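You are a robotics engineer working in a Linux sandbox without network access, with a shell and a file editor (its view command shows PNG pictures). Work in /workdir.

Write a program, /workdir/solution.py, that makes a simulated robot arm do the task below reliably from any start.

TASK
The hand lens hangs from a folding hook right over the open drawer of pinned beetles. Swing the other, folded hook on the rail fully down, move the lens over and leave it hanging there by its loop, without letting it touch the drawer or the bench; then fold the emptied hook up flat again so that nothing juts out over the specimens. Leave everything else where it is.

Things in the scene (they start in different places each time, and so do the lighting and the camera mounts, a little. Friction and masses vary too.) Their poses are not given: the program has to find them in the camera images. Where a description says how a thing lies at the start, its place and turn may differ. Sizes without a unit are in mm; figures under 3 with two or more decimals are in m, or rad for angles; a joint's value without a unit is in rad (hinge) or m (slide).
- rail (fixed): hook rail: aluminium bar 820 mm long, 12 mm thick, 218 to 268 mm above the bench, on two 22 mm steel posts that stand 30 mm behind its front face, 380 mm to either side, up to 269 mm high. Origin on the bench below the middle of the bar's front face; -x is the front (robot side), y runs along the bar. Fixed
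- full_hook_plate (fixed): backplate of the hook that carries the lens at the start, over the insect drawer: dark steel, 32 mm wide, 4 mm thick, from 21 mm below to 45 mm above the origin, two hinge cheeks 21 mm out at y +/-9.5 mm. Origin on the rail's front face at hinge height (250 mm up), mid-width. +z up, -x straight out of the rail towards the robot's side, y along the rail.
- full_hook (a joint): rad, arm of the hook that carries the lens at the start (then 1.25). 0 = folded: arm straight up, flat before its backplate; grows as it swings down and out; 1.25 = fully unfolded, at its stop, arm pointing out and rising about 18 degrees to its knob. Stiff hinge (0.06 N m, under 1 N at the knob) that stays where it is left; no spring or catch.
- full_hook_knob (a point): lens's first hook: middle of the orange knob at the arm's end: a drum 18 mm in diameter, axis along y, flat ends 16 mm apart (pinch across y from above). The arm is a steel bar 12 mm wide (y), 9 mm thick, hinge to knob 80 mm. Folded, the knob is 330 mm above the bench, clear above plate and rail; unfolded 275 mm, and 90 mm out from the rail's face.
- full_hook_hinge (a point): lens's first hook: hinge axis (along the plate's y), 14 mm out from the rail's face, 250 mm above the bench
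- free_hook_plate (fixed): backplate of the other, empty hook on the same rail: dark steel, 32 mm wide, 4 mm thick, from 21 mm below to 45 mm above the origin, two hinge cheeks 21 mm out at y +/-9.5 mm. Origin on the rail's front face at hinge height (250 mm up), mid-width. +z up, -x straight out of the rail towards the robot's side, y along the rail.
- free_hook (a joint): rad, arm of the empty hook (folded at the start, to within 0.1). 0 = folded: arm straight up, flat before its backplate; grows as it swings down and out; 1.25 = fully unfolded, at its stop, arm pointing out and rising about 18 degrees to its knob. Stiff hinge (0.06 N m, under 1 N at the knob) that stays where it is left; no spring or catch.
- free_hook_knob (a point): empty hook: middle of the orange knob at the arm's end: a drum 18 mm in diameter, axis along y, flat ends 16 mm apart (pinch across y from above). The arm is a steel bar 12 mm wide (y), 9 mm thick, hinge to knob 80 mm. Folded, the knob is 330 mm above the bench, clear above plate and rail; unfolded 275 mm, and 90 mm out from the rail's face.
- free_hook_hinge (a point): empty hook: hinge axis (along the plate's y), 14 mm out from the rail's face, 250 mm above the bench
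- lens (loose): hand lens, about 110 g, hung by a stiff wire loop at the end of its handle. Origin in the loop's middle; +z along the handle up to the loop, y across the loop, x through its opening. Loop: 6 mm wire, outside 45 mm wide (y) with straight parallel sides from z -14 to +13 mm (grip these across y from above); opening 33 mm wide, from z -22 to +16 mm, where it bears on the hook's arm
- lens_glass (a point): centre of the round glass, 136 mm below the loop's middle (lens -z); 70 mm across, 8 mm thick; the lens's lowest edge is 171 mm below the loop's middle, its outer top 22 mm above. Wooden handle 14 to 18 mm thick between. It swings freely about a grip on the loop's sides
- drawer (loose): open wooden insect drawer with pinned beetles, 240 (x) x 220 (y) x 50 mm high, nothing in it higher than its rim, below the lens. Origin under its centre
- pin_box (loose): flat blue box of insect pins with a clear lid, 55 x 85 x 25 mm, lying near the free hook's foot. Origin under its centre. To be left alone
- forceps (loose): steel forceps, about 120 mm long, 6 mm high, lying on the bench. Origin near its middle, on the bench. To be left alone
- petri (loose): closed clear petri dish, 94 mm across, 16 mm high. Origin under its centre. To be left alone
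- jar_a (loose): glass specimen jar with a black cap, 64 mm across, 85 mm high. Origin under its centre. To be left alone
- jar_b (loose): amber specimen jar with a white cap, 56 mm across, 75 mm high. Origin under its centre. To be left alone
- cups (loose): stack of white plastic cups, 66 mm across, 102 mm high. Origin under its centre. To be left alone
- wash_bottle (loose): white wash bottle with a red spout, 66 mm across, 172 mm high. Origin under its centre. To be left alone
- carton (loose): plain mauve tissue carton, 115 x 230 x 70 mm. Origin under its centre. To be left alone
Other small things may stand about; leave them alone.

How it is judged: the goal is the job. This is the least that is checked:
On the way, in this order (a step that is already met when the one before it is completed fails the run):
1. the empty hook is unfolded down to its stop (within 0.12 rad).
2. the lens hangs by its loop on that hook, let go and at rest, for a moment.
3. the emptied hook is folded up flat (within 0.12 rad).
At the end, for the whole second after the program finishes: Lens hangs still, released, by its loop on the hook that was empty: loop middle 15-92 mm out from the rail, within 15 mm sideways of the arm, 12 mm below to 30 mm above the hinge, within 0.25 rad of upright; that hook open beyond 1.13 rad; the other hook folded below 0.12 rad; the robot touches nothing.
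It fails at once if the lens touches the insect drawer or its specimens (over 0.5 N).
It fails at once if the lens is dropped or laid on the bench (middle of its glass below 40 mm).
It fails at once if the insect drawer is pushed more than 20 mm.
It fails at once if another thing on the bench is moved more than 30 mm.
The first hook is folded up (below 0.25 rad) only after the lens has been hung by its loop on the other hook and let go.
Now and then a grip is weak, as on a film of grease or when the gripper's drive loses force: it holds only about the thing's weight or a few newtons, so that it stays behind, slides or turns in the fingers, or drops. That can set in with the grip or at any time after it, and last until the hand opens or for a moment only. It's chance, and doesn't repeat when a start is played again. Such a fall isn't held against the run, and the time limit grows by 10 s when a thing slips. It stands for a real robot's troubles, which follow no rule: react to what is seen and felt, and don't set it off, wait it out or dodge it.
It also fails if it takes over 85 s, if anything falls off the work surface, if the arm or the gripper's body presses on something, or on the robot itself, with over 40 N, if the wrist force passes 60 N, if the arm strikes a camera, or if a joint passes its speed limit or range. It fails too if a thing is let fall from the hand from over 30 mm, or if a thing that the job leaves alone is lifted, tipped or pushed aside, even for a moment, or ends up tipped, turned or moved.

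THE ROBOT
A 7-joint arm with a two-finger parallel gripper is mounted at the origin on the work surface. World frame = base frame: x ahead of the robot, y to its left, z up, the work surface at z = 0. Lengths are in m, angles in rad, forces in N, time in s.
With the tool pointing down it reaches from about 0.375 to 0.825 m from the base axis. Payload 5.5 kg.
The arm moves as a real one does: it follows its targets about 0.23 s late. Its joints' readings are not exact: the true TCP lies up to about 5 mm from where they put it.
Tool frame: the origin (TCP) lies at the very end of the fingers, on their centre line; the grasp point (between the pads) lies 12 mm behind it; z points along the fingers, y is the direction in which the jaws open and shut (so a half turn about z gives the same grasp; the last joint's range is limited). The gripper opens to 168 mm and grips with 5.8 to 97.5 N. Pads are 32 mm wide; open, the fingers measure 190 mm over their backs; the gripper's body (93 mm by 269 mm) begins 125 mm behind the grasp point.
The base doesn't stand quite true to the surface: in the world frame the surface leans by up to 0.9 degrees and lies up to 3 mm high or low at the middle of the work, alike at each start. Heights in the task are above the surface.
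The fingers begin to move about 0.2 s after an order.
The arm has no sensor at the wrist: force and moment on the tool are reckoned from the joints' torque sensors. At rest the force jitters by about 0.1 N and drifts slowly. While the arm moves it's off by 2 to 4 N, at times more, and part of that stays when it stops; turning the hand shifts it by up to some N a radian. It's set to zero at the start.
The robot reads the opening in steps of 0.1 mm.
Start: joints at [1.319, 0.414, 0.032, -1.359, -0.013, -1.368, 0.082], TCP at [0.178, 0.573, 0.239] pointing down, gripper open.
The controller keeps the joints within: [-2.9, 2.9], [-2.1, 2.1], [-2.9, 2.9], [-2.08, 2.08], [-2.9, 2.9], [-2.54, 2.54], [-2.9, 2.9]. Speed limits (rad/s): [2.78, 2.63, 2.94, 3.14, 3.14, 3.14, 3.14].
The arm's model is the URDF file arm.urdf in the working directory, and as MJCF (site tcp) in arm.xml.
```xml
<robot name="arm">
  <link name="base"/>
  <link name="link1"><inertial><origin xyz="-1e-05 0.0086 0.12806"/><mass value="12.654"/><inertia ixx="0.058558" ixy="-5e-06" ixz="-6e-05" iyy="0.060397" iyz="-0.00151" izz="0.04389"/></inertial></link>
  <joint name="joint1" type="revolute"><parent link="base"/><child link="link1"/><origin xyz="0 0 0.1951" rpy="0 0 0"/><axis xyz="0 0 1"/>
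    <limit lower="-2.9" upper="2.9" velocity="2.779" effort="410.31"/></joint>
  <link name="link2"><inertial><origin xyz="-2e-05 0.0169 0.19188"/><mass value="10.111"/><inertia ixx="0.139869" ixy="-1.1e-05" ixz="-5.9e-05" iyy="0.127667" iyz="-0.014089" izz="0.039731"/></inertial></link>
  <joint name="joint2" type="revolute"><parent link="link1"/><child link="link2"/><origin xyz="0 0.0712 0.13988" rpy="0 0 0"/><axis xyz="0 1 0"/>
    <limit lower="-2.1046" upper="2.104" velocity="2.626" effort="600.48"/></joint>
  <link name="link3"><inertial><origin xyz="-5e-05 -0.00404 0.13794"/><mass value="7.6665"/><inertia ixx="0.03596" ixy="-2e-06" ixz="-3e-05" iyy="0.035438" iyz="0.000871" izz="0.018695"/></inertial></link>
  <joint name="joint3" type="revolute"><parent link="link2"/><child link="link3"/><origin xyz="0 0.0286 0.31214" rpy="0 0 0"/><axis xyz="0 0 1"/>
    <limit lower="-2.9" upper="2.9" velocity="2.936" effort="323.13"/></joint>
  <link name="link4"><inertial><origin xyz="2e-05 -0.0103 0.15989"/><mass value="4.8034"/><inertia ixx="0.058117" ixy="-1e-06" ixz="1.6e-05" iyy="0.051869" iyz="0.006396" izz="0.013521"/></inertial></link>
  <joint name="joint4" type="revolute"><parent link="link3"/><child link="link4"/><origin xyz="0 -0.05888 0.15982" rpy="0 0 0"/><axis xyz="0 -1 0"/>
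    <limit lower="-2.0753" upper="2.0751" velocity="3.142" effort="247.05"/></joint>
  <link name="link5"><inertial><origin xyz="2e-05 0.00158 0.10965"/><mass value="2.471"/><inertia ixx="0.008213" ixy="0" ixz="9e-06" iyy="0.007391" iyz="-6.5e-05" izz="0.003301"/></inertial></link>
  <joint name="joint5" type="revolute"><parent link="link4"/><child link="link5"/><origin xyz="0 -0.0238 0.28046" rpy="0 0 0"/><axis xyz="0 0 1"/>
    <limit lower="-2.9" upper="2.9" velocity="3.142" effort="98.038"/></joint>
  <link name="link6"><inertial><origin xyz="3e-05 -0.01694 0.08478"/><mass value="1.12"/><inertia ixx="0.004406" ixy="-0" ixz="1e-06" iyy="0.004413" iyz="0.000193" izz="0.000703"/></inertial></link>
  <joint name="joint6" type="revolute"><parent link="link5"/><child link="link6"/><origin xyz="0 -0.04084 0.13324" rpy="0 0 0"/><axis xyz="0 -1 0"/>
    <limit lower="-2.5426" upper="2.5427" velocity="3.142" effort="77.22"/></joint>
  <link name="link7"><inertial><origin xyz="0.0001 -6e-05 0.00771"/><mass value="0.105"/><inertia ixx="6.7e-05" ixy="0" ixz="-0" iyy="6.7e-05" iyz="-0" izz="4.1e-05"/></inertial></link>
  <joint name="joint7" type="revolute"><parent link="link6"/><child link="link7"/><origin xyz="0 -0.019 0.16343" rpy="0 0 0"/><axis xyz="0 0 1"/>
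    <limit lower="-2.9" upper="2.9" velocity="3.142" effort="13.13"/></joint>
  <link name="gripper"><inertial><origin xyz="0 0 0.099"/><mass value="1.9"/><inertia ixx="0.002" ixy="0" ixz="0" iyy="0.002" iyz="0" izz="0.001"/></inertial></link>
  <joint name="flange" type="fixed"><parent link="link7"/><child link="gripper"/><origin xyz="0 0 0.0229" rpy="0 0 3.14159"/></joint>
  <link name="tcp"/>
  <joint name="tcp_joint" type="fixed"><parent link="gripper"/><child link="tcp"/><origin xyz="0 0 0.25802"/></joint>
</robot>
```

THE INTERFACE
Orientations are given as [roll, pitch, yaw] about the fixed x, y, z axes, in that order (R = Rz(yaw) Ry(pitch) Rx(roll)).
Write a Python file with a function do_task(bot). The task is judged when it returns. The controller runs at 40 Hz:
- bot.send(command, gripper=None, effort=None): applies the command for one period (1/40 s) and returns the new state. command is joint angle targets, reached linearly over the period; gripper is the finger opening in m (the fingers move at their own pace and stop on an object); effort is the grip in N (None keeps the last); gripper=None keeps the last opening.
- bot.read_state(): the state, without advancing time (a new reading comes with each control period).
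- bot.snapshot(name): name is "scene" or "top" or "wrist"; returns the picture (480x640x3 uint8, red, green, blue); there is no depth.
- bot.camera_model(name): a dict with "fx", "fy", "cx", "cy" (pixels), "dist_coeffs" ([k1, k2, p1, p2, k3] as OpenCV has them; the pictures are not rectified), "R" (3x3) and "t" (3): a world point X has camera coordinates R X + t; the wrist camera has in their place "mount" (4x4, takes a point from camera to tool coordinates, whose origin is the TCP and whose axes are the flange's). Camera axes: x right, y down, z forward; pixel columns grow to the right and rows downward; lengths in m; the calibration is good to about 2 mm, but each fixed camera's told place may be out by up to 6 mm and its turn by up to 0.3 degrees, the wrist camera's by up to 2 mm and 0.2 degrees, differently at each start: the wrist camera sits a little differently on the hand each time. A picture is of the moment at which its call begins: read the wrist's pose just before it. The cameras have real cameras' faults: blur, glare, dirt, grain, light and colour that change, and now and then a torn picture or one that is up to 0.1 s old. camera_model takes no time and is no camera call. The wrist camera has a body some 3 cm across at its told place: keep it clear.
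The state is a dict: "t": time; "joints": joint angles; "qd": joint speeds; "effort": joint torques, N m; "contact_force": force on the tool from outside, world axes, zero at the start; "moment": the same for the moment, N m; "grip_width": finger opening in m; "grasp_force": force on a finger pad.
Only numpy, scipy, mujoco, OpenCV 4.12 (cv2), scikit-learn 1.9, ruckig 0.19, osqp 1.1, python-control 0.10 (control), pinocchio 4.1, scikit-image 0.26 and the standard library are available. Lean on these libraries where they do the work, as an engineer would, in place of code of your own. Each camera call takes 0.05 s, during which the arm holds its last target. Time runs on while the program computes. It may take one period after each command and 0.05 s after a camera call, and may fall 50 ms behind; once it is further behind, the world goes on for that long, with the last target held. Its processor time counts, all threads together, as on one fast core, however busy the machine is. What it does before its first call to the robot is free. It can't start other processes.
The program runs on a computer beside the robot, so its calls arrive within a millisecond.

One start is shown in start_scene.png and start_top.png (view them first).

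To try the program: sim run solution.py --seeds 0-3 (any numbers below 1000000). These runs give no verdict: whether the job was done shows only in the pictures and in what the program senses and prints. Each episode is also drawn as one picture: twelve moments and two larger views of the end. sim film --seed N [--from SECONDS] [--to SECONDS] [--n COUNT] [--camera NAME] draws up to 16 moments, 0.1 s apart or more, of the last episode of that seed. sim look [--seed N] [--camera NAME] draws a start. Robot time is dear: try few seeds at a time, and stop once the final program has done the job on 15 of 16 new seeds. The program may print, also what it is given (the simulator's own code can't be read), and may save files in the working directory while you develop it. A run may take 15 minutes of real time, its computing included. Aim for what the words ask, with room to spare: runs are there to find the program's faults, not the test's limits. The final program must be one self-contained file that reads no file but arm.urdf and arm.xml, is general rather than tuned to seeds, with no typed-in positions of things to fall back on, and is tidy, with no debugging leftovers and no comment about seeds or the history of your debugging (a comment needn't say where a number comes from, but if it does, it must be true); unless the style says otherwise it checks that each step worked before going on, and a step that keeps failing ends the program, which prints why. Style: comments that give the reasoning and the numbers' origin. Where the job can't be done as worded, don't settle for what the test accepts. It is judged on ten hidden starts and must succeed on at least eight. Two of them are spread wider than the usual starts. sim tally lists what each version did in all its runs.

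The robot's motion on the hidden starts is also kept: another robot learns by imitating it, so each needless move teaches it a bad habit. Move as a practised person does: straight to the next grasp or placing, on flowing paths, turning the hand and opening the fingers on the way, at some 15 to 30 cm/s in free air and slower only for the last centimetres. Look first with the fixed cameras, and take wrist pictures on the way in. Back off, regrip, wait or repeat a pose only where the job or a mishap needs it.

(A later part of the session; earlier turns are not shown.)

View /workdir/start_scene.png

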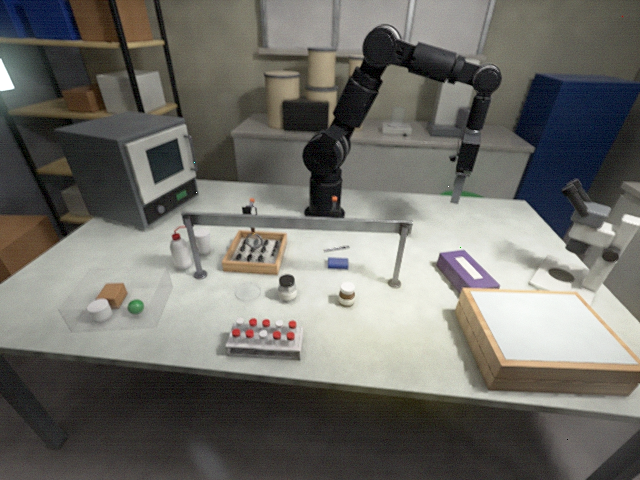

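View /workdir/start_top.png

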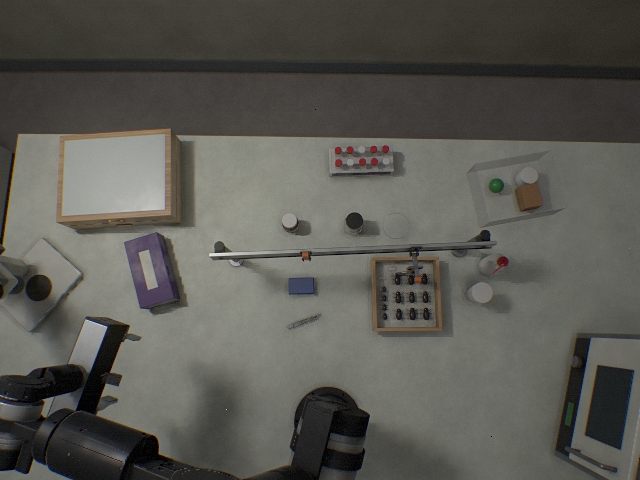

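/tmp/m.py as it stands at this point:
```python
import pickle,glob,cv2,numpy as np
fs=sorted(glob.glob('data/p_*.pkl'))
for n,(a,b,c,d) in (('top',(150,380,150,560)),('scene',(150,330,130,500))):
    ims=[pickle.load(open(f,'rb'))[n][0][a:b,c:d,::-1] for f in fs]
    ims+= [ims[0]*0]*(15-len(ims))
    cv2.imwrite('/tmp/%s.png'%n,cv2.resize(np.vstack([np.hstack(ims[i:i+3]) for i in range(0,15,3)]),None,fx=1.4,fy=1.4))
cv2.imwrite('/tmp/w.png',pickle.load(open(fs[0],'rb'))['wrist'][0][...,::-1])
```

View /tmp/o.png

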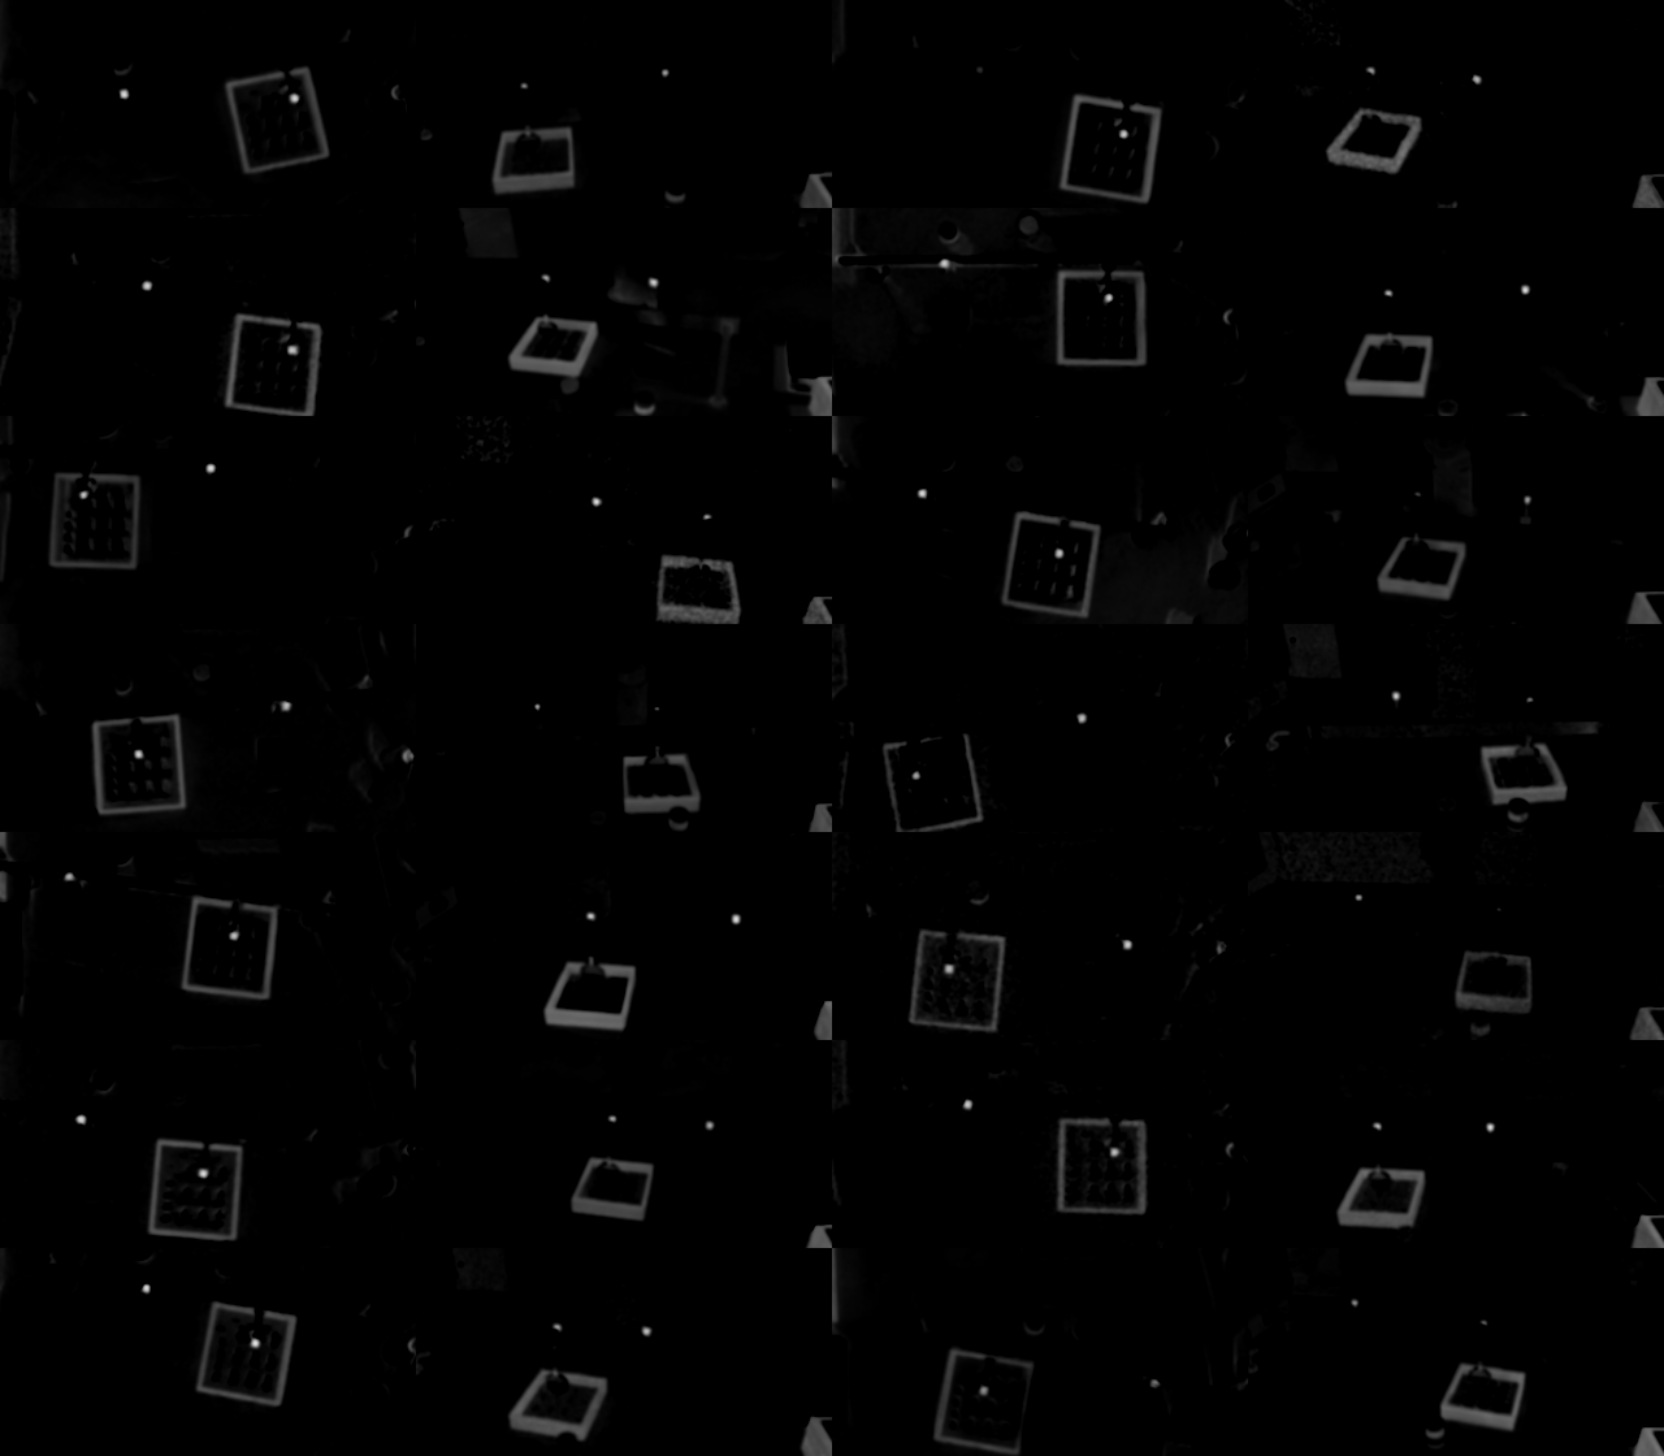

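```bash
cd /workdir; mkdir -p src; cat > src/a_head.py <<'E'
"""Move the hand lens from one folding hook to the other.

1. The fixed cameras find the two orange knobs and the rail's direction.
2. Pinch the folded hook's knob and swing it down about its hinge.
3. Grip the lens's loop, thread it off its hook and onto the other, let go.
4. Pinch the emptied hook's knob and fold it up.

The fixed cameras are good to about a centimetre, so each approach is corrected
on the way by wrist pictures. The hand points straight down throughout, with
its jaws along the rail and its camera on the robot's side.
Lengths are in m. Sizes of things are those of the task description.
"""
import cv2
import mujoco
import numpy as np
from scipy.optimize import least_squares
from scipy.spatial.transform import Rotation

cv2.setNumThreads(1)

DT = 1 / 40
UP = np.array([0.0, 0.0, 1.0])

# The hooks. "Out" is the distance from the rail's front face, towards the robot.
HINGE_OUT, HINGE_Z = 0.014, 0.250
ARM_LENGTH = 0.080
OPEN = 1.25
KNOB_RADIUS, KNOB_WIDTH = 0.009, 0.016
RAIL_TOP = 0.268


class Failure(Exception):
    """A step keeps failing; the text says which and why."""


E
cat > src/b_fixed.py <<'E'
# ---------------------------------------------------------------- pictures

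class View:
    """A picture and the pose of the camera that took it (x_camera = R x + t)."""

    def __init__(self, image, model, R, t):
        self.image, self.model, self.R, self.t = image, model, R, t
        self.centre = -R.T @ t

    def project(self, points):
        m = self.model
        c = np.asarray(points) @ self.R.T + self.t
        x, y = c[..., 0] / c[..., 2], c[..., 1] / c[..., 2]
        k1, k2, p1, p2, k3 = m["dist_coeffs"]
        r = x * x + y * y
        gain = 1 + r * (k1 + r * (k2 + r * k3))
        return np.stack([m["fx"] * (x * gain + 2 * p1 * x * y + p2 * (r + 2 * x * x)) + m["cx"],
                         m["fy"] * (y * gain + p1 * (r + 2 * y * y) + 2 * p2 * x * y) + m["cy"]], -1)

    def on_level(self, pixel, z):
        """The point at height z that shows at this pixel."""
        m = self.model
        K = np.array([[m["fx"], 0, m["cx"]], [0, m["fy"], m["cy"]], [0, 0, 1]])
        xy = cv2.undistortPoints(np.array([[pixel]], float), K, np.asarray(m["dist_coeffs"], float))
        ray = self.R.T @ np.append(xy.ravel(), 1)
        return self.centre + ray * (z - self.centre[2]) / ray[2]

    def scale(self, point):
        """Pixels per metre at a point."""
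        return self.model["fx"] / (self.R[2] @ point + self.t[2])

    def sample(self, layer, points):
        """Values of a picture-sized layer where a 2-D array of points shows."""
        uv = self.project(points).astype(np.float32)
        return cv2.remap(layer, uv[..., 0], uv[..., 1], cv2.INTER_LINEAR, borderMode=cv2.BORDER_REPLICATE)

    def grey(self):
        return cv2.cvtColor(self.image, cv2.COLOR_RGB2GRAY).astype(np.float32)

    def balanced(self):
        """The picture scaled so that the grey bench, which fills its middle, is (1, 1, 1)."""
        bench = np.median(self.image[160:340:6, 160:480:6].reshape(-1, 3), axis=0)
        return self.image.astype(np.float32) / np.maximum(bench, 1).astype(np.float32)


def fixed_view(bot, name):
    model = bot.camera_model(name)
    return View(bot.snapshot(name), model, np.asarray(model["R"]), np.asarray(model["t"]))


def orange_spots(view, sigma):
    """High on small orange things. Red caps lack the green-over-blue, the wooden rim is long."""
    r, g, b = cv2.split(view.balanced())
    orange = np.maximum(np.minimum(r - g, 2.5 * (g - b)) / (0.5 + 0.5 * r), 0)
    smooth = cv2.GaussianBlur(orange, (0, 0), sigma)
    reach = 2 * int(3 * sigma) + 1
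    ring = np.zeros((reach, reach), np.uint8)
    cv2.circle(ring, (reach // 2, reach // 2), reach // 2, 1)
    return smooth - cv2.dilate(smooth, ring)


def peaks(layer, count):
    """The strongest local maxima as (pixel, value)."""
    rows, cols = np.nonzero((layer == cv2.dilate(layer, np.ones((7, 7)))) & (layer > 0.02))
    found = []
    for i in np.argsort(-layer[rows, cols])[:count]:
        r0, c0 = max(rows[i] - 2, 0), max(cols[i] - 2, 0)
        m = cv2.moments(np.maximum(layer[r0:rows[i] + 3, c0:cols[i] + 3], 0))
        found.append(((c0 + m["m10"] / m["m00"], r0 + m["m01"] / m["m00"]), float(layer[rows[i], cols[i]])))
    return found


# ---------------------------------------------------------------- the rail and its hooks

class Hook:
    """A hook's frame: the hinge's place and the rail's yaw (0: rail along y)."""

    def __init__(self, knob, angle, yaw):
        self.yaw, self.angle = yaw, angle
        self.put_knob(knob)

    @property
    def out(self):
        return -np.array([np.cos(self.yaw), np.sin(self.yaw), 0])

    @property
    def side(self):
        return np.array([-np.sin(self.yaw), np.cos(self.yaw), 0])

    def arm(self, angle):
        return ARM_LENGTH * (np.sin(angle) * self.out + np.cos(angle) * UP)

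    def knob(self, angle=None):
        return self.hinge + self.arm(self.angle if angle is None else angle)

    def put_knob(self, knob):
        self.hinge = knob - self.arm(self.angle)


def rail_edges(view, grey, middle, yaw):
    """How sharp the bar's long edges are when the picture is averaged along this yaw."""
    along, across = np.meshgrid(np.linspace(-0.25, 0.25, 100), np.arange(-0.03, 0.03, 0.0015))
    points = np.stack([middle[0] - np.sin(yaw) * along + np.cos(yaw) * across,
                       middle[1] + np.cos(yaw) * along + np.sin(yaw) * across,
                       np.full_like(along, RAIL_TOP)], -1)
    slope = np.diff(view.sample(grey, points), axis=0)
    limit = np.percentile(np.abs(slope), 95)      # glints and hooks must not outweigh the edges
    return float(np.sum(np.clip(slope, -limit, limit).mean(axis=1) ** 2))


def find_hooks(top, scene):
    """The folded and the unfolded hook, or None if the pictures don't show them.

    A spot in the top picture and a knob's known height give its place. Of the pairs
    of spots, take the one that the scene camera also sees and that has the rail
    running where the pair says it must.
    """
    folded = 0.05                                  # "folded to within 0.1"
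    ahead = ARM_LENGTH * (np.sin(OPEN) - np.sin(folded))
    spots = peaks(orange_spots(top, 1.6), 12)
    # 9 pixels cover the two cameras' calibration errors together.
    second = cv2.dilate(orange_spots(scene, 1.2), np.ones((9, 9)))

    def candidates(angle):
        for pixel, value in spots:
            point = top.on_level(pixel, HINGE_Z + ARM_LENGTH * np.cos(angle))
            seen = max(float(scene.sample(second, point[None, None])[0, 0]), 0)
            if 0.3 < np.hypot(*point[:2]) < 0.95 and point[0] > 0.2:      # within the arm's reach
                yield point, np.sqrt(value) + np.sqrt(seen)

    pairs = []
    unfolded = list(candidates(OPEN))
    for a, score_a in candidates(folded):
        for b, score_b in unfolded:
            d = (b - a)[:2]
            span = np.linalg.norm(d)
            if 0.12 < span < 0.78:                 # both on the 820 mm bar
                yaw = np.arctan2(-d[0] * np.sign(d[1]), abs(d[1])) - np.sign(d[1]) * np.arcsin(ahead / span)
                if abs(yaw) < 0.8:
                    pairs.append((score_a + score_b, a, b, yaw))

    grey, best = top.grey(), None
    for score, a, b, yaw in sorted(pairs, key=lambda pair: -pair[0])[:4]:
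        free, full = Hook(a, folded, yaw), Hook(b, OPEN, yaw)
        middle = (free.hinge + full.hinge) / 2 - HINGE_OUT * free.out
        yaws = yaw + np.arange(-0.06, 0.061, 0.004)
        sharp = np.array([rail_edges(top, grey, middle, y) for y in yaws])
        askew = np.mean([rail_edges(top, grey, middle, yaw + turn) for turn in (-0.25, 0.25)])
        clarity = sharp.max() / (askew + 1e-6)
        weight = np.maximum(sharp - 0.8 * sharp.max(), 0) + 1e-12
        score += 0.3 * np.log(min(clarity, 20) + 1e-6)
        if clarity > 3 and (best is None or score > best[0]):
            yaw = weight @ yaws / weight.sum()
            best = (score, Hook(a, folded, yaw), Hook(b, OPEN, yaw))
    return best and best[1:]


E
cat src/a_head.py src/b_fixed.py > /tmp/v.py; cat > /tmp/t1.py <<'E'
import sys;sys.path.insert(0,'/tmp')
from v import *
import pickle,glob,time
np.set_printoptions(precision=4,suppress=True)
for f in sorted(glob.glob('data/p_*.pkl')):
  d=pickle.load(open(f,'rb'))
  for i in (0,1):
    V={n:View(d[n][i],d[n+'_m'],d[n+'_m']['R'],d[n+'_m']['t']) for n in('top','scene')}
    t=time.time();r=find_hooks(V['top'],V['scene']);t=time.time()-t
    if not r: print('NONE');continue
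    a,b=r; print(a.hinge,b.hinge,'yaw %.4f'%a.yaw,'mis %.1f'%((a.hinge-b.hinge)@a.out*1e3),'%.2f'%t,[round(p[1],2) for p in peaks(orange_spots(V['top'],1.6),5)])
E
python /tmp/t1.py
```

```text
[0.5307 0.1566 0.25  ] [ 0.5943 -0.2042  0.25  ] yaw 0.1817 mis -2.7 0.14 [0.18, 0.16, 0.06, 0.05, 0.04]
[0.5308 0.1566 0.25  ] [ 0.5943 -0.2042  0.25  ] yaw 0.1818 mis -2.8 0.12 [0.18, 0.16, 0.05, 0.04, 0.04]
[0.5858 0.088  0.25  ] [ 0.5238 -0.2351  0.25  ] yaw -0.1936 mis 1.3 0.11 [0.14, 0.06, 0.04, 0.03, 0.03]
[0.5852 0.088  0.25  ] [ 0.5237 -0.2351  0.25  ] yaw -0.1940 mis 1.9 0.15 [0.14, 0.06, 0.04, 0.03, 0.03]
[0.571  0.0966 0.25  ] [ 0.5142 -0.2386  0.25  ] yaw -0.1626 mis -1.8 0.11 [0.12, 0.1, 0.06, 0.04, 0.04]
[0.5709 0.0964 0.25  ] [ 0.5141 -0.2383  0.25  ] yaw -0.1623 mis -1.9 0.13 [0.13, 0.1, 0.06, 0.04, 0.03]
[0.5972 0.1926 0.25  ] [ 0.6108 -0.1674  0.25  ] yaw 0.0348 mis 1.1 0.13 [0.13, 0.12, 0.05, 0.05, 0.04]
[0.5971 0.1925 0.25  ] [ 0.6108 -0.1674  0.25  ] yaw 0.0347 mis 1.2 0.10 [0.13, 0.12, 0.05, 0.05, 0.04]
[ 0.6133 -0.0407  0.25  ] [0.6405 0.2309 0.25  ] yaw -0.0876 mis 3.4 0.12 [0.15, 0.15, 0.04, 0.03, 0.03]
[ 0.6133 -0.0407  0.25  ] [0.6405 0.231  0.25  ] yaw -0.0876 mis 3.4 0.10 [0.15, 0.15, 0.04, 0.03, 0.03]
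[0.5663 0.2308 0.25  ] [ 0.5167 -0.0795  0.25  ] yaw -0.1707 mis 3.8 0.10 [0.18, 0.13, 0.06, 0.04, 0.03]
[0.5663 0.2307 0.25  ] [ 0.5169 -0.0794  0.25  ] yaw -0.1705 mis 4.0 0.12 [0.17, 0.15, 0.06, 0.04, 0.03]
[ 0.5661 -0.2086  0.25  ] [0.5303 0.1133 0.25  ] yaw 0.1131 mis 0.8 0.10 [0.15, 0.1, 0.06, 0.05, 0.04]
[ 0.5661 -0.2086  0.25  ] [0.5304 0.1133 0.25  ] yaw 0.1131 mis 0.8 0.10 [0.14, 0.09, 0.05, 0.05, 0.04]
[ 0.5365 -0.1209  0.25  ] [0.4984 0.2505 0.25  ] yaw 0.1099 mis 2.9 0.10 [0.15, 0.13, 0.05, 0.04, 0.03]
[ 0.5361 -0.1205  0.25  ] [0.4987 0.2501 0.25  ] yaw 0.1098 mis 3.5 0.10 [0.12, 0.12, 0.06, 0.05, 0.04]
[0.6277 0.2828 0.25  ] [ 0.5907 -0.0833  0.25  ] yaw -0.1053 mis 1.6 0.10 [0.12, 0.11, 0.06, 0.03, 0.03]
[0.6277 0.2828 0.25  ] [ 0.5907 -0.0832  0.25  ] yaw -0.1051 mis 1.6 0.10 [0.12, 0.12, 0.06, 0.03, 0.03]
[ 0.5028 -0.2259  0.25  ] [0.5223 0.1509 0.25  ] yaw -0.0427 mis 3.4 0.10 [0.15, 0.11, 0.06, 0.05, 0.05]
[ 0.5027 -0.226   0.25  ] [0.5222 0.1509 0.25  ] yaw -0.0432 mis 3.1 0.10 [0.16, 0.12, 0.06, 0.06, 0.05]
[0.5617 0.236  0.25  ] [ 0.5252 -0.0352  0.25  ] yaw -0.1307 mis -0.8 0.11 [0.16, 0.16, 0.04, 0.04, 0.03]
[0.5617 0.2363 0.25  ] [ 0.5251 -0.0352  0.25  ] yaw -0.1307 mis -0.9 0.11 [0.16, 0.15, 0.04, 0.04, 0.03]
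[0.5979 0.1279 0.25  ] [ 0.5689 -0.2003  0.25  ] yaw -0.0939 mis 1.9 0.10 [0.16, 0.14, 0.03, 0.03, 0.03]
[0.5974 0.1282 0.25  ] [ 0.5691 -0.2004  0.25  ] yaw -0.0939 mis 2.6 0.10 [0.15, 0.14, 0.04, 0.03, 0.03]
[0.6302 0.0944 0.25  ] [ 0.5955 -0.1595  0.25  ] yaw -0.1405 mis 1.2 0.11 [0.15, 0.14, 0.07, 0.05, 0.05]
[0.6301 0.0944 0.25  ] [ 0.5956 -0.1598  0.25  ] yaw -0.1406 mis 1.4 0.12 [0.15, 0.15, 0.06, 0.05, 0.05]
[ 0.437  -0.2622  0.25  ] [0.4987 0.0906 0.25  ] yaw -0.1861 mis -4.7 0.11 [0.09, 0.08, 0.03, 0.03, 0.02]
[ 0.4383 -0.2625  0.25  ] [0.4993 0.0906 0.25  ] yaw -0.1860 mis -5.4 0.11 [0.09, 0.07, 0.03, 0.03, 0.03]
```

```bash
cd /workdir; sed -i 's/reach = 2 \* int(3 \* sigma) + 1/reach = 2 * int(4 * sigma) + 1/' src/b_fixed.py; cat src/a_head.py src/b_fixed.py > /tmp/v.py; python /tmp/t1.py | awk 'NR%2'
cat > src/d_arm.py <<'E'
# ---------------------------------------------------------------- moving

class Stroke:
    """One movement: shape(0..1) is its displacement (x, y, z, yaw), run at a steady
    speed between two raised-cosine ramps. Strokes add up, so one that starts while
    another ends rounds the corner, and a correction needn't stop the hand."""

    def __init__(self, start, cruise, ramp, shape):
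        self.start, self.cruise, self.ramp, self.shape = start, max(cruise, ramp), ramp, shape
        self.end = start + self.cruise + ramp

    def at(self, t):
        def rise(t):
            x = np.clip(t / self.ramp, 0, 1)
            return self.ramp * (x - np.sin(np.pi * x) / np.pi) / 2 + max(t - self.ramp, 0)
        t = min(t, self.end) - self.start
        return self.shape((rise(t) - rise(t - self.cruise)) / self.cruise)


class Arm:
    """Streams the sum of the strokes to the joints, with the hand pointing down."""

    def __init__(self, bot, model):
        self.bot, self.model, self.data = bot, model, mujoco.MjData(model)
        self.state = bot.read_state()
        self.q = np.array(self.state["joints"])
        point, R = self.kinematics(self.q)
        self.origin = np.append(point, np.arctan2(-R[1, 0], -R[0, 0]))
        self.strokes = []
        self.clock = 0.0
        self.opening = self.effort = None
        self.camera = bot.camera_model("wrist")

    def kinematics(self, q):
        self.data.qpos[:] = q
        mujoco.mj_kinematics(self.model, self.data)
        return self.data.site_xpos[0].copy(), self.data.site_xmat[0].reshape(3, 3).copy()

    def solve(self, pose):
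        """Joints for a pose, near the last ones; the spare freedom keeps the elbow upright."""
        c, s = np.cos(pose[3]), np.sin(pose[3])
        wanted = np.array([[-c, -s, 0], [-s, c, 0], [0, 0, -1]])
        q, J = self.q.copy(), np.zeros((7, 7))
        J[6, 2] = 1
        for _ in range(3):
            point, R = self.kinematics(q)
            mujoco.mj_comPos(self.model, self.data)
            mujoco.mj_jacSite(self.model, self.data, J[:3], J[3:6], 0)
            error = np.r_[pose[:3] - point, Rotation.from_matrix(wanted @ R.T).as_rotvec(), 0]
            q += np.linalg.solve(J.T @ J + 1e-6 * np.eye(7), J.T @ error)
        if np.any(np.abs(q) > self.model.jnt_range[:, 1] - 0.02) or np.abs(q - self.q).max() > 0.2:
            raise Failure(f"{np.round(pose[:3], 3)} is out of the arm's reach")
        return q

    def pose(self, t):
        return self.origin + sum(stroke.at(t) for stroke in self.strokes)

    @property
    def goal(self):
        return self.pose(np.inf)

    @property
    def end(self):
        return max([self.clock] + [stroke.end for stroke in self.strokes])

    @property
    def tcp(self):
        return self.kinematics(self.state["joints"])[0]

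    @property
    def force(self):
        return np.asarray(self.state["contact_force"])

    @property
    def width(self):
        return self.state["grip_width"]

    def add(self, shape, cruise, ramp, overlap):
        stroke = Stroke(max(self.clock, self.end - overlap), cruise, ramp, shape)
        self.strokes.append(stroke)
        return stroke

    def move(self, point, speed, ramp=0.35, overlap=0.0, yaw=None):
        """Queue a straight stroke that starts `overlap` seconds before the queue ends."""
        goal = self.goal
        change = np.append(point, goal[3] if yaw is None else yaw) - goal
        cruise = max(np.linalg.norm(change[:3]) / speed, abs(change[3]) / 1.2)
        return self.add(lambda s: s * change, cruise, ramp, overlap)

    def correct(self, shift, turn=0.0, ramp=0.15):
        """Shift everything queued, starting now."""
        change = np.append(shift, turn)
        return self.add(lambda s: s * change, np.linalg.norm(shift) / 0.05, ramp, np.inf)

    def halt(self):
        """Drop the queue and stay at the present target."""
        self.origin, self.strokes = self.pose(self.clock), []

    def fingers(self, opening, effort=None):
        self.opening, self.effort = opening, effort

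    def step(self, lead=0.0):
        self.clock += DT
        self.q = self.solve(self.pose(self.clock + lead))
        self.state = self.bot.send(self.q, gripper=self.opening, effort=self.effort)
        for stroke in [s for s in self.strokes if s.end <= self.clock]:
            self.origin = self.origin + stroke.shape(1.0)
            self.strokes.remove(stroke)

    def run(self, until):
        while self.clock < until:
            self.step()

    def look(self):
        """A wrist picture. The target is held for two periods meanwhile; sending it
        one period early and catching up afterwards keeps the hand's pace even."""
        self.step(lead=DT)
        self.state = self.bot.read_state()
        point, R = self.kinematics(self.state["joints"])
        mount = np.asarray(self.camera["mount"])
        to_camera = (R @ mount[:3, :3]).T
        view = View(self.bot.snapshot("wrist"), self.camera, to_camera, -to_camera @ (point + R @ mount[:3, 3]))
        view.tcp = point
        self.clock += 2 * DT
        return view


E
cat > src/logwrap.py <<'E'

import pickle,time,zlib
class _Rec:
    def __init__(s,bot): s.b=bot; s.steps=[]; s.pics=[]
    def send(s,q,gripper=None,effort=None):
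        st=s.b.send(q,gripper=gripper,effort=effort); s.steps.append((np.array(q),gripper,effort,st)); return st
    def read_state(s): return s.b.read_state()
    def camera_model(s,n): return s.b.camera_model(n)
    def snapshot(s,n):
        st=s.b.read_state(); im=s.b.snapshot(n); s.pics.append((n,st,im)); return im
_task=do_task
def do_task(bot):
    r=_Rec(bot); global REC; REC=r
    try: _task(r)
    finally:
        f='data/r_%08x.pkl'%zlib.crc32(np.asarray(bot.camera_model('top')['t']).tobytes())
        pickle.dump(dict(steps=r.steps,pics=r.pics,models={n:bot.camera_model(n) for n in('top','scene','wrist')}),open(f,'wb'))
        print(f)
E
cat > /tmp/fly.py <<'E'
def do_task(bot):
    model=mujoco.MjModel.from_xml_path('arm.xml')
    arm=Arm(bot,model)
    free,full=find_hooks(fixed_view(bot,'top'),fixed_view(bot,'scene'))
    print(free.hinge,full.hinge,free.yaw,arm.origin)
    def go(t):
        while arm.clock<t:
            arm.look(); arm.run(arm.clock+0.17)
    arm.fingers(0.06,10)
    arm.move(np.append(arm.goal[:2],0.40),0.25)
    arm.move(free.knob()+0.07*UP,0.28,overlap=0.9,yaw=free.yaw,ramp=0.5)
    arm.move(free.knob()+0.02*UP,0.1,overlap=0.3)
    go(arm.end+0.6)
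    arm.fingers(0.075)
    arm.move(free.knob(OPEN)+0.08*UP,0.2)
    arm.move(full.knob()+0.07*UP-0.035*full.out,0.25,overlap=0.3)
    arm.move(full.knob()+0.02*UP-0.035*full.out,0.1,overlap=0.3)
    go(arm.end+0.6)
E
cat src/a_head.py src/b_fixed.py src/d_arm.py /tmp/fly.py src/logwrap.py > fly.py; sim run fly.py --seeds 0-3; ls pics
```

```text
[0.5308 0.1565 0.25  ] [ 0.5942 -0.2041  0.25  ] yaw 0.1817 mis -2.8 0.14 [0.32, 0.3, 0.08, 0.08, 0.08]
[0.5858 0.0881 0.25  ] [ 0.5239 -0.235   0.25  ] yaw -0.1935 mis 1.4 0.15 [0.27, 0.1, 0.1, 0.07, 0.05]
[0.5709 0.0967 0.25  ] [ 0.5143 -0.2388  0.25  ] yaw -0.1624 mis -1.6 0.14 [0.28, 0.24, 0.08, 0.07, 0.06]
[0.5969 0.1924 0.25  ] [ 0.6108 -0.1672  0.25  ] yaw 0.0347 mis 1.4 0.13 [0.27, 0.22, 0.08, 0.07, 0.06]
[ 0.6133 -0.0406  0.25  ] [0.6405 0.2308 0.25  ] yaw -0.0876 mis 3.3 0.10 [0.31, 0.27, 0.06, 0.06, 0.05]
[0.5663 0.2307 0.25  ] [ 0.5165 -0.0795  0.25  ] yaw -0.1708 mis 3.7 0.09 [0.31, 0.26, 0.09, 0.07, 0.05]
[ 0.5659 -0.2083  0.25  ] [0.5304 0.1132 0.25  ] yaw 0.1131 mis 1.0 0.12 [0.29, 0.23, 0.11, 0.09, 0.07]
[ 0.5365 -0.1209  0.25  ] [0.4985 0.2504 0.25  ] yaw 0.1099 mis 2.9 0.17 [0.27, 0.23, 0.09, 0.06, 0.05]
[0.6277 0.2827 0.25  ] [ 0.5907 -0.0833  0.25  ] yaw -0.1052 mis 1.6 0.11 [0.25, 0.23, 0.07, 0.06, 0.04]
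[ 0.5029 -0.2257  0.25  ] [0.5222 0.1508 0.25  ] yaw -0.0432 mis 3.0 0.16 [0.28, 0.23, 0.11, 0.08, 0.06]
[0.5617 0.236  0.25  ] [ 0.5252 -0.0352  0.25  ] yaw -0.1308 mis -0.8 0.21 [0.31, 0.3, 0.06, 0.06, 0.05]
[0.5979 0.1277 0.25  ] [ 0.569  -0.2004  0.25  ] yaw -0.0942 mis 2.1 0.14 [0.29, 0.25, 0.06, 0.06, 0.06]
[0.6301 0.0944 0.25  ] [ 0.5956 -0.1594  0.25  ] yaw -0.1404 mis 1.3 0.10 [0.3, 0.29, 0.12, 0.11, 0.07]
[ 0.4368 -0.2621  0.25  ] [0.4985 0.0905 0.25  ] yaw -0.1858 mis -4.6 0.10 [0.19, 0.16, 0.05, 0.04, 0.04]
seed 0: stopped at 5.17 s: the program stopped with an error, or used up its computing time (5.17 s, 0.07 s of it while the program computed)
  peaks (forces smoothed over 0.04 s; joint_speed as a share of its limit): {'wrist_N': 2.48, 'joint_speed': 0.44}
  printed:
    Traceback (most recent call last):
      File "/workdir/fly.py", line 351, in do_task
        try: _task(r)
             ~~~~~^^^
      File "/workdir/fly.py", line 337, in do_task
        go(arm.end+0.6)
        ~~^^^^^^^^^^^^^
      File "/workdir/fly.py", line 327, in go
        arm.look(); arm.run(arm.clock+0.17)
        ~~~~~~~~^^
      File "/workdir/fly.py", line 309, in look
        self.step(lead=DT)
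        ~~~~~~~~~^^^^^^^^^
      File "/workdir/fly.py", line 296, in step
        self.q = self.solve(self.pose(self.clock + lead))
                 ~~~~~~~~~~^^^^^^^^^^^^^^^^^^^^^^^^^^^^^^
      File "/workdir/fly.py", line 244, in solve
        raise Failure(f"{np.round(pose[:3], 3)} is out of the arm's reach")
    program.Failure: [ 0.501 -0.013  0.352] is out of the arm's reach
    [0.58545407 0.08803839 0.25      ] [ 0.52384964 -0.23499533  0.25      ] -0.19359956028058894 [ 0.17762064  0.5728247   0.23801193 -1.87152826]
    data/r_90259b71.pkl
seed 1: stopped at 2.43 s: the program stopped with an error, or used up its computing time (2.43 s, 0.08 s of it while the program computed)
  peaks (forces smoothed over 0.04 s; joint_speed as a share of its limit): {'wrist_N': 2.06, 'joint_speed': 0.54}
  printed:
    Traceback (most recent call last):
      File "/workdir/fly.py", line 351, in do_task
        try: _task(r)
             ~~~~~^^^
      File "/workdir/fly.py", line 332, in do_task
        go(arm.end+0.6)
        ~~^^^^^^^^^^^^^
      File "/workdir/fly.py", line 327, in go
        arm.look(); arm.run(arm.clock+0.17)
        ~~~~~~~~^^
      File "/workdir/fly.py", line 309, in look
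        self.step(lead=DT)
        ~~~~~~~~~^^^^^^^^^
      File "/workdir/fly.py", line 296, in step
        self.q = self.solve(self.pose(self.clock + lead))
                 ~~~~~~~~~~^^^^^^^^^^^^^^^^^^^^^^^^^^^^^^
      File "/workdir/fly.py", line 244, in solve
        raise Failure(f"{np.round(pose[:3], 3)} is out of the arm's reach")
    program.Failure: [0.52  0.165 0.4  ] is out of the arm's reach
    [0.53078994 0.15657054 0.25      ] [ 0.59425746 -0.20412294  0.25      ] 0.18170988268716542 [ 0.17762445  0.5728333   0.23799203 -1.87149152]
    data/r_9928e6a6.pkl
seed 2: stopped at 5.17 s: the program stopped with an error, or used up its computing time (5.17 s, 0.07 s of it while the program computed)
  peaks (forces smoothed over 0.04 s; joint_speed as a share of its limit): {'wrist_N': 2.49, 'joint_speed': 0.45}
  printed:
    Traceback (most recent call last):
      File "/workdir/fly.py", line 351, in do_task
        try: _task(r)
             ~~~~~^^^
      File "/workdir/fly.py", line 337, in do_task
        go(arm.end+0.6)
        ~~^^^^^^^^^^^^^
      File "/workdir/fly.py", line 327, in go
        arm.look(); arm.run(arm.clock+0.17)
        ~~~~~~~~^^
      File "/workdir/fly.py", line 309, in look
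        self.step(lead=DT)
        ~~~~~~~~~^^^^^^^^^
      File "/workdir/fly.py", line 296, in step
        self.q = self.solve(self.pose(self.clock + lead))
                 ~~~~~~~~~~^^^^^^^^^^^^^^^^^^^^^^^^^^^^^^
      File "/workdir/fly.py", line 244, in solve
        raise Failure(f"{np.round(pose[:3], 3)} is out of the arm's reach")
    program.Failure: [ 0.488 -0.007  0.352] is out of the arm's reach
    [0.5708159  0.09642512 0.25      ] [ 0.51443203 -0.23888834  0.25      ] -0.16267387036840497 [ 0.17761409  0.57285825  0.23800034 -1.87145878]
    data/r_3395dee0.pkl
seed 3: stopped at 4.98 s: the program stopped with an error, or used up its computing time (4.98 s)
  peaks (forces smoothed over 0.04 s; joint_speed as a share of its limit): {'wrist_N': 2.45, 'joint_speed': 0.49}
  printed:
    Traceback (most recent call last):
      File "/workdir/fly.py", line 351, in do_task
        try: _task(r)
             ~~~~~^^^
      File "/workdir/fly.py", line 337, in do_task
        go(arm.end+0.6)
        ~~^^^^^^^^^^^^^
      File "/workdir/fly.py", line 327, in go
        arm.look(); arm.run(arm.clock+0.17)
                    ~~~~~~~^^^^^^^^^^^^^^^^
      File "/workdir/fly.py", line 304, in run
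        self.step()
        ~~~~~~~~~^^
      File "/workdir/fly.py", line 296, in step
        self.q = self.solve(self.pose(self.clock + lead))
                 ~~~~~~~~~~^^^^^^^^^^^^^^^^^^^^^^^^^^^^^^
      File "/workdir/fly.py", line 244, in solve
        raise Failure(f"{np.round(pose[:3], 3)} is out of the arm's reach")
    program.Failure: [0.532 0.112 0.353] is out of the arm's reach
    [0.59692798 0.19242508 0.25      ] [ 0.61087475 -0.16717162  0.25      ] 0.03488808691688962 [ 0.17761223  0.57283941  0.23799972 -1.87151841]
    data/r_2fd9d594.pkl
seed 0 drawn, picture: /workdir/pics/film_18_0.png
seed 1 drawn, picture: /workdir/pics/film_18_1.png
seed 2 drawn, picture: /workdir/pics/film_18_2.png
seed 3 drawn, picture: /workdir/pics/film_18_3.png
4 run
film_18_0.png
film_18_1.png
film_18_2.png
film_18_3.png
```

```bash
cd /workdir; sed -i 's/np.arctan2(-R\[1, 0\], -R\[0, 0\])/np.arctan2(R[1, 0], R[0, 0])/; s/\[\[-c, -s, 0\], \[-s, c, 0\], \[0, 0, -1\]\]/[[c, s, 0], [s, -c, 0], [0, 0, -1]]/' src/d_arm.py; sed -i "s/its camera on the robot's side/its camera on the rail's side/" src/a_head.py
cat src/a_head.py src/b_fixed.py src/d_arm.py /tmp/fly.py src/logwrap.py > fly.py; sim run fly.py --seeds 0-1; ls pics
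```

```text
seed 0: ran (8.65 s)
  peaks (forces smoothed over 0.04 s; joint_speed as a share of its limit): {'wrist_N': 2.49, 'joint_speed': 0.21}
  printed:
    [0.58545407 0.08803839 0.25      ] [ 0.52384964 -0.23499533  0.25      ] -0.19359956028058894 [0.17762064 0.5728247  0.23801193 1.2700644 ]
    data/r_90259b71.pkl
seed 1: ran (8.7 s, 0.05 s of it while the program computed)
  peaks (forces smoothed over 0.04 s; joint_speed as a share of its limit): {'wrist_N': 2.56, 'joint_speed': 0.21}
  printed:
    [0.53078994 0.15657054 0.25      ] [ 0.59425746 -0.20412294  0.25      ] 0.18170988268716542 [0.17762445 0.5728333  0.23799203 1.27010113]
    data/r_9928e6a6.pkl
seed 0 drawn, picture: /workdir/pics/film_20_0.png
seed 1 drawn, picture: /workdir/pics/film_20_1.png
2 run
film_18_0.png
film_18_1.png
film_18_2.png
film_18_3.png
film_20_0.png
film_20_1.png
```

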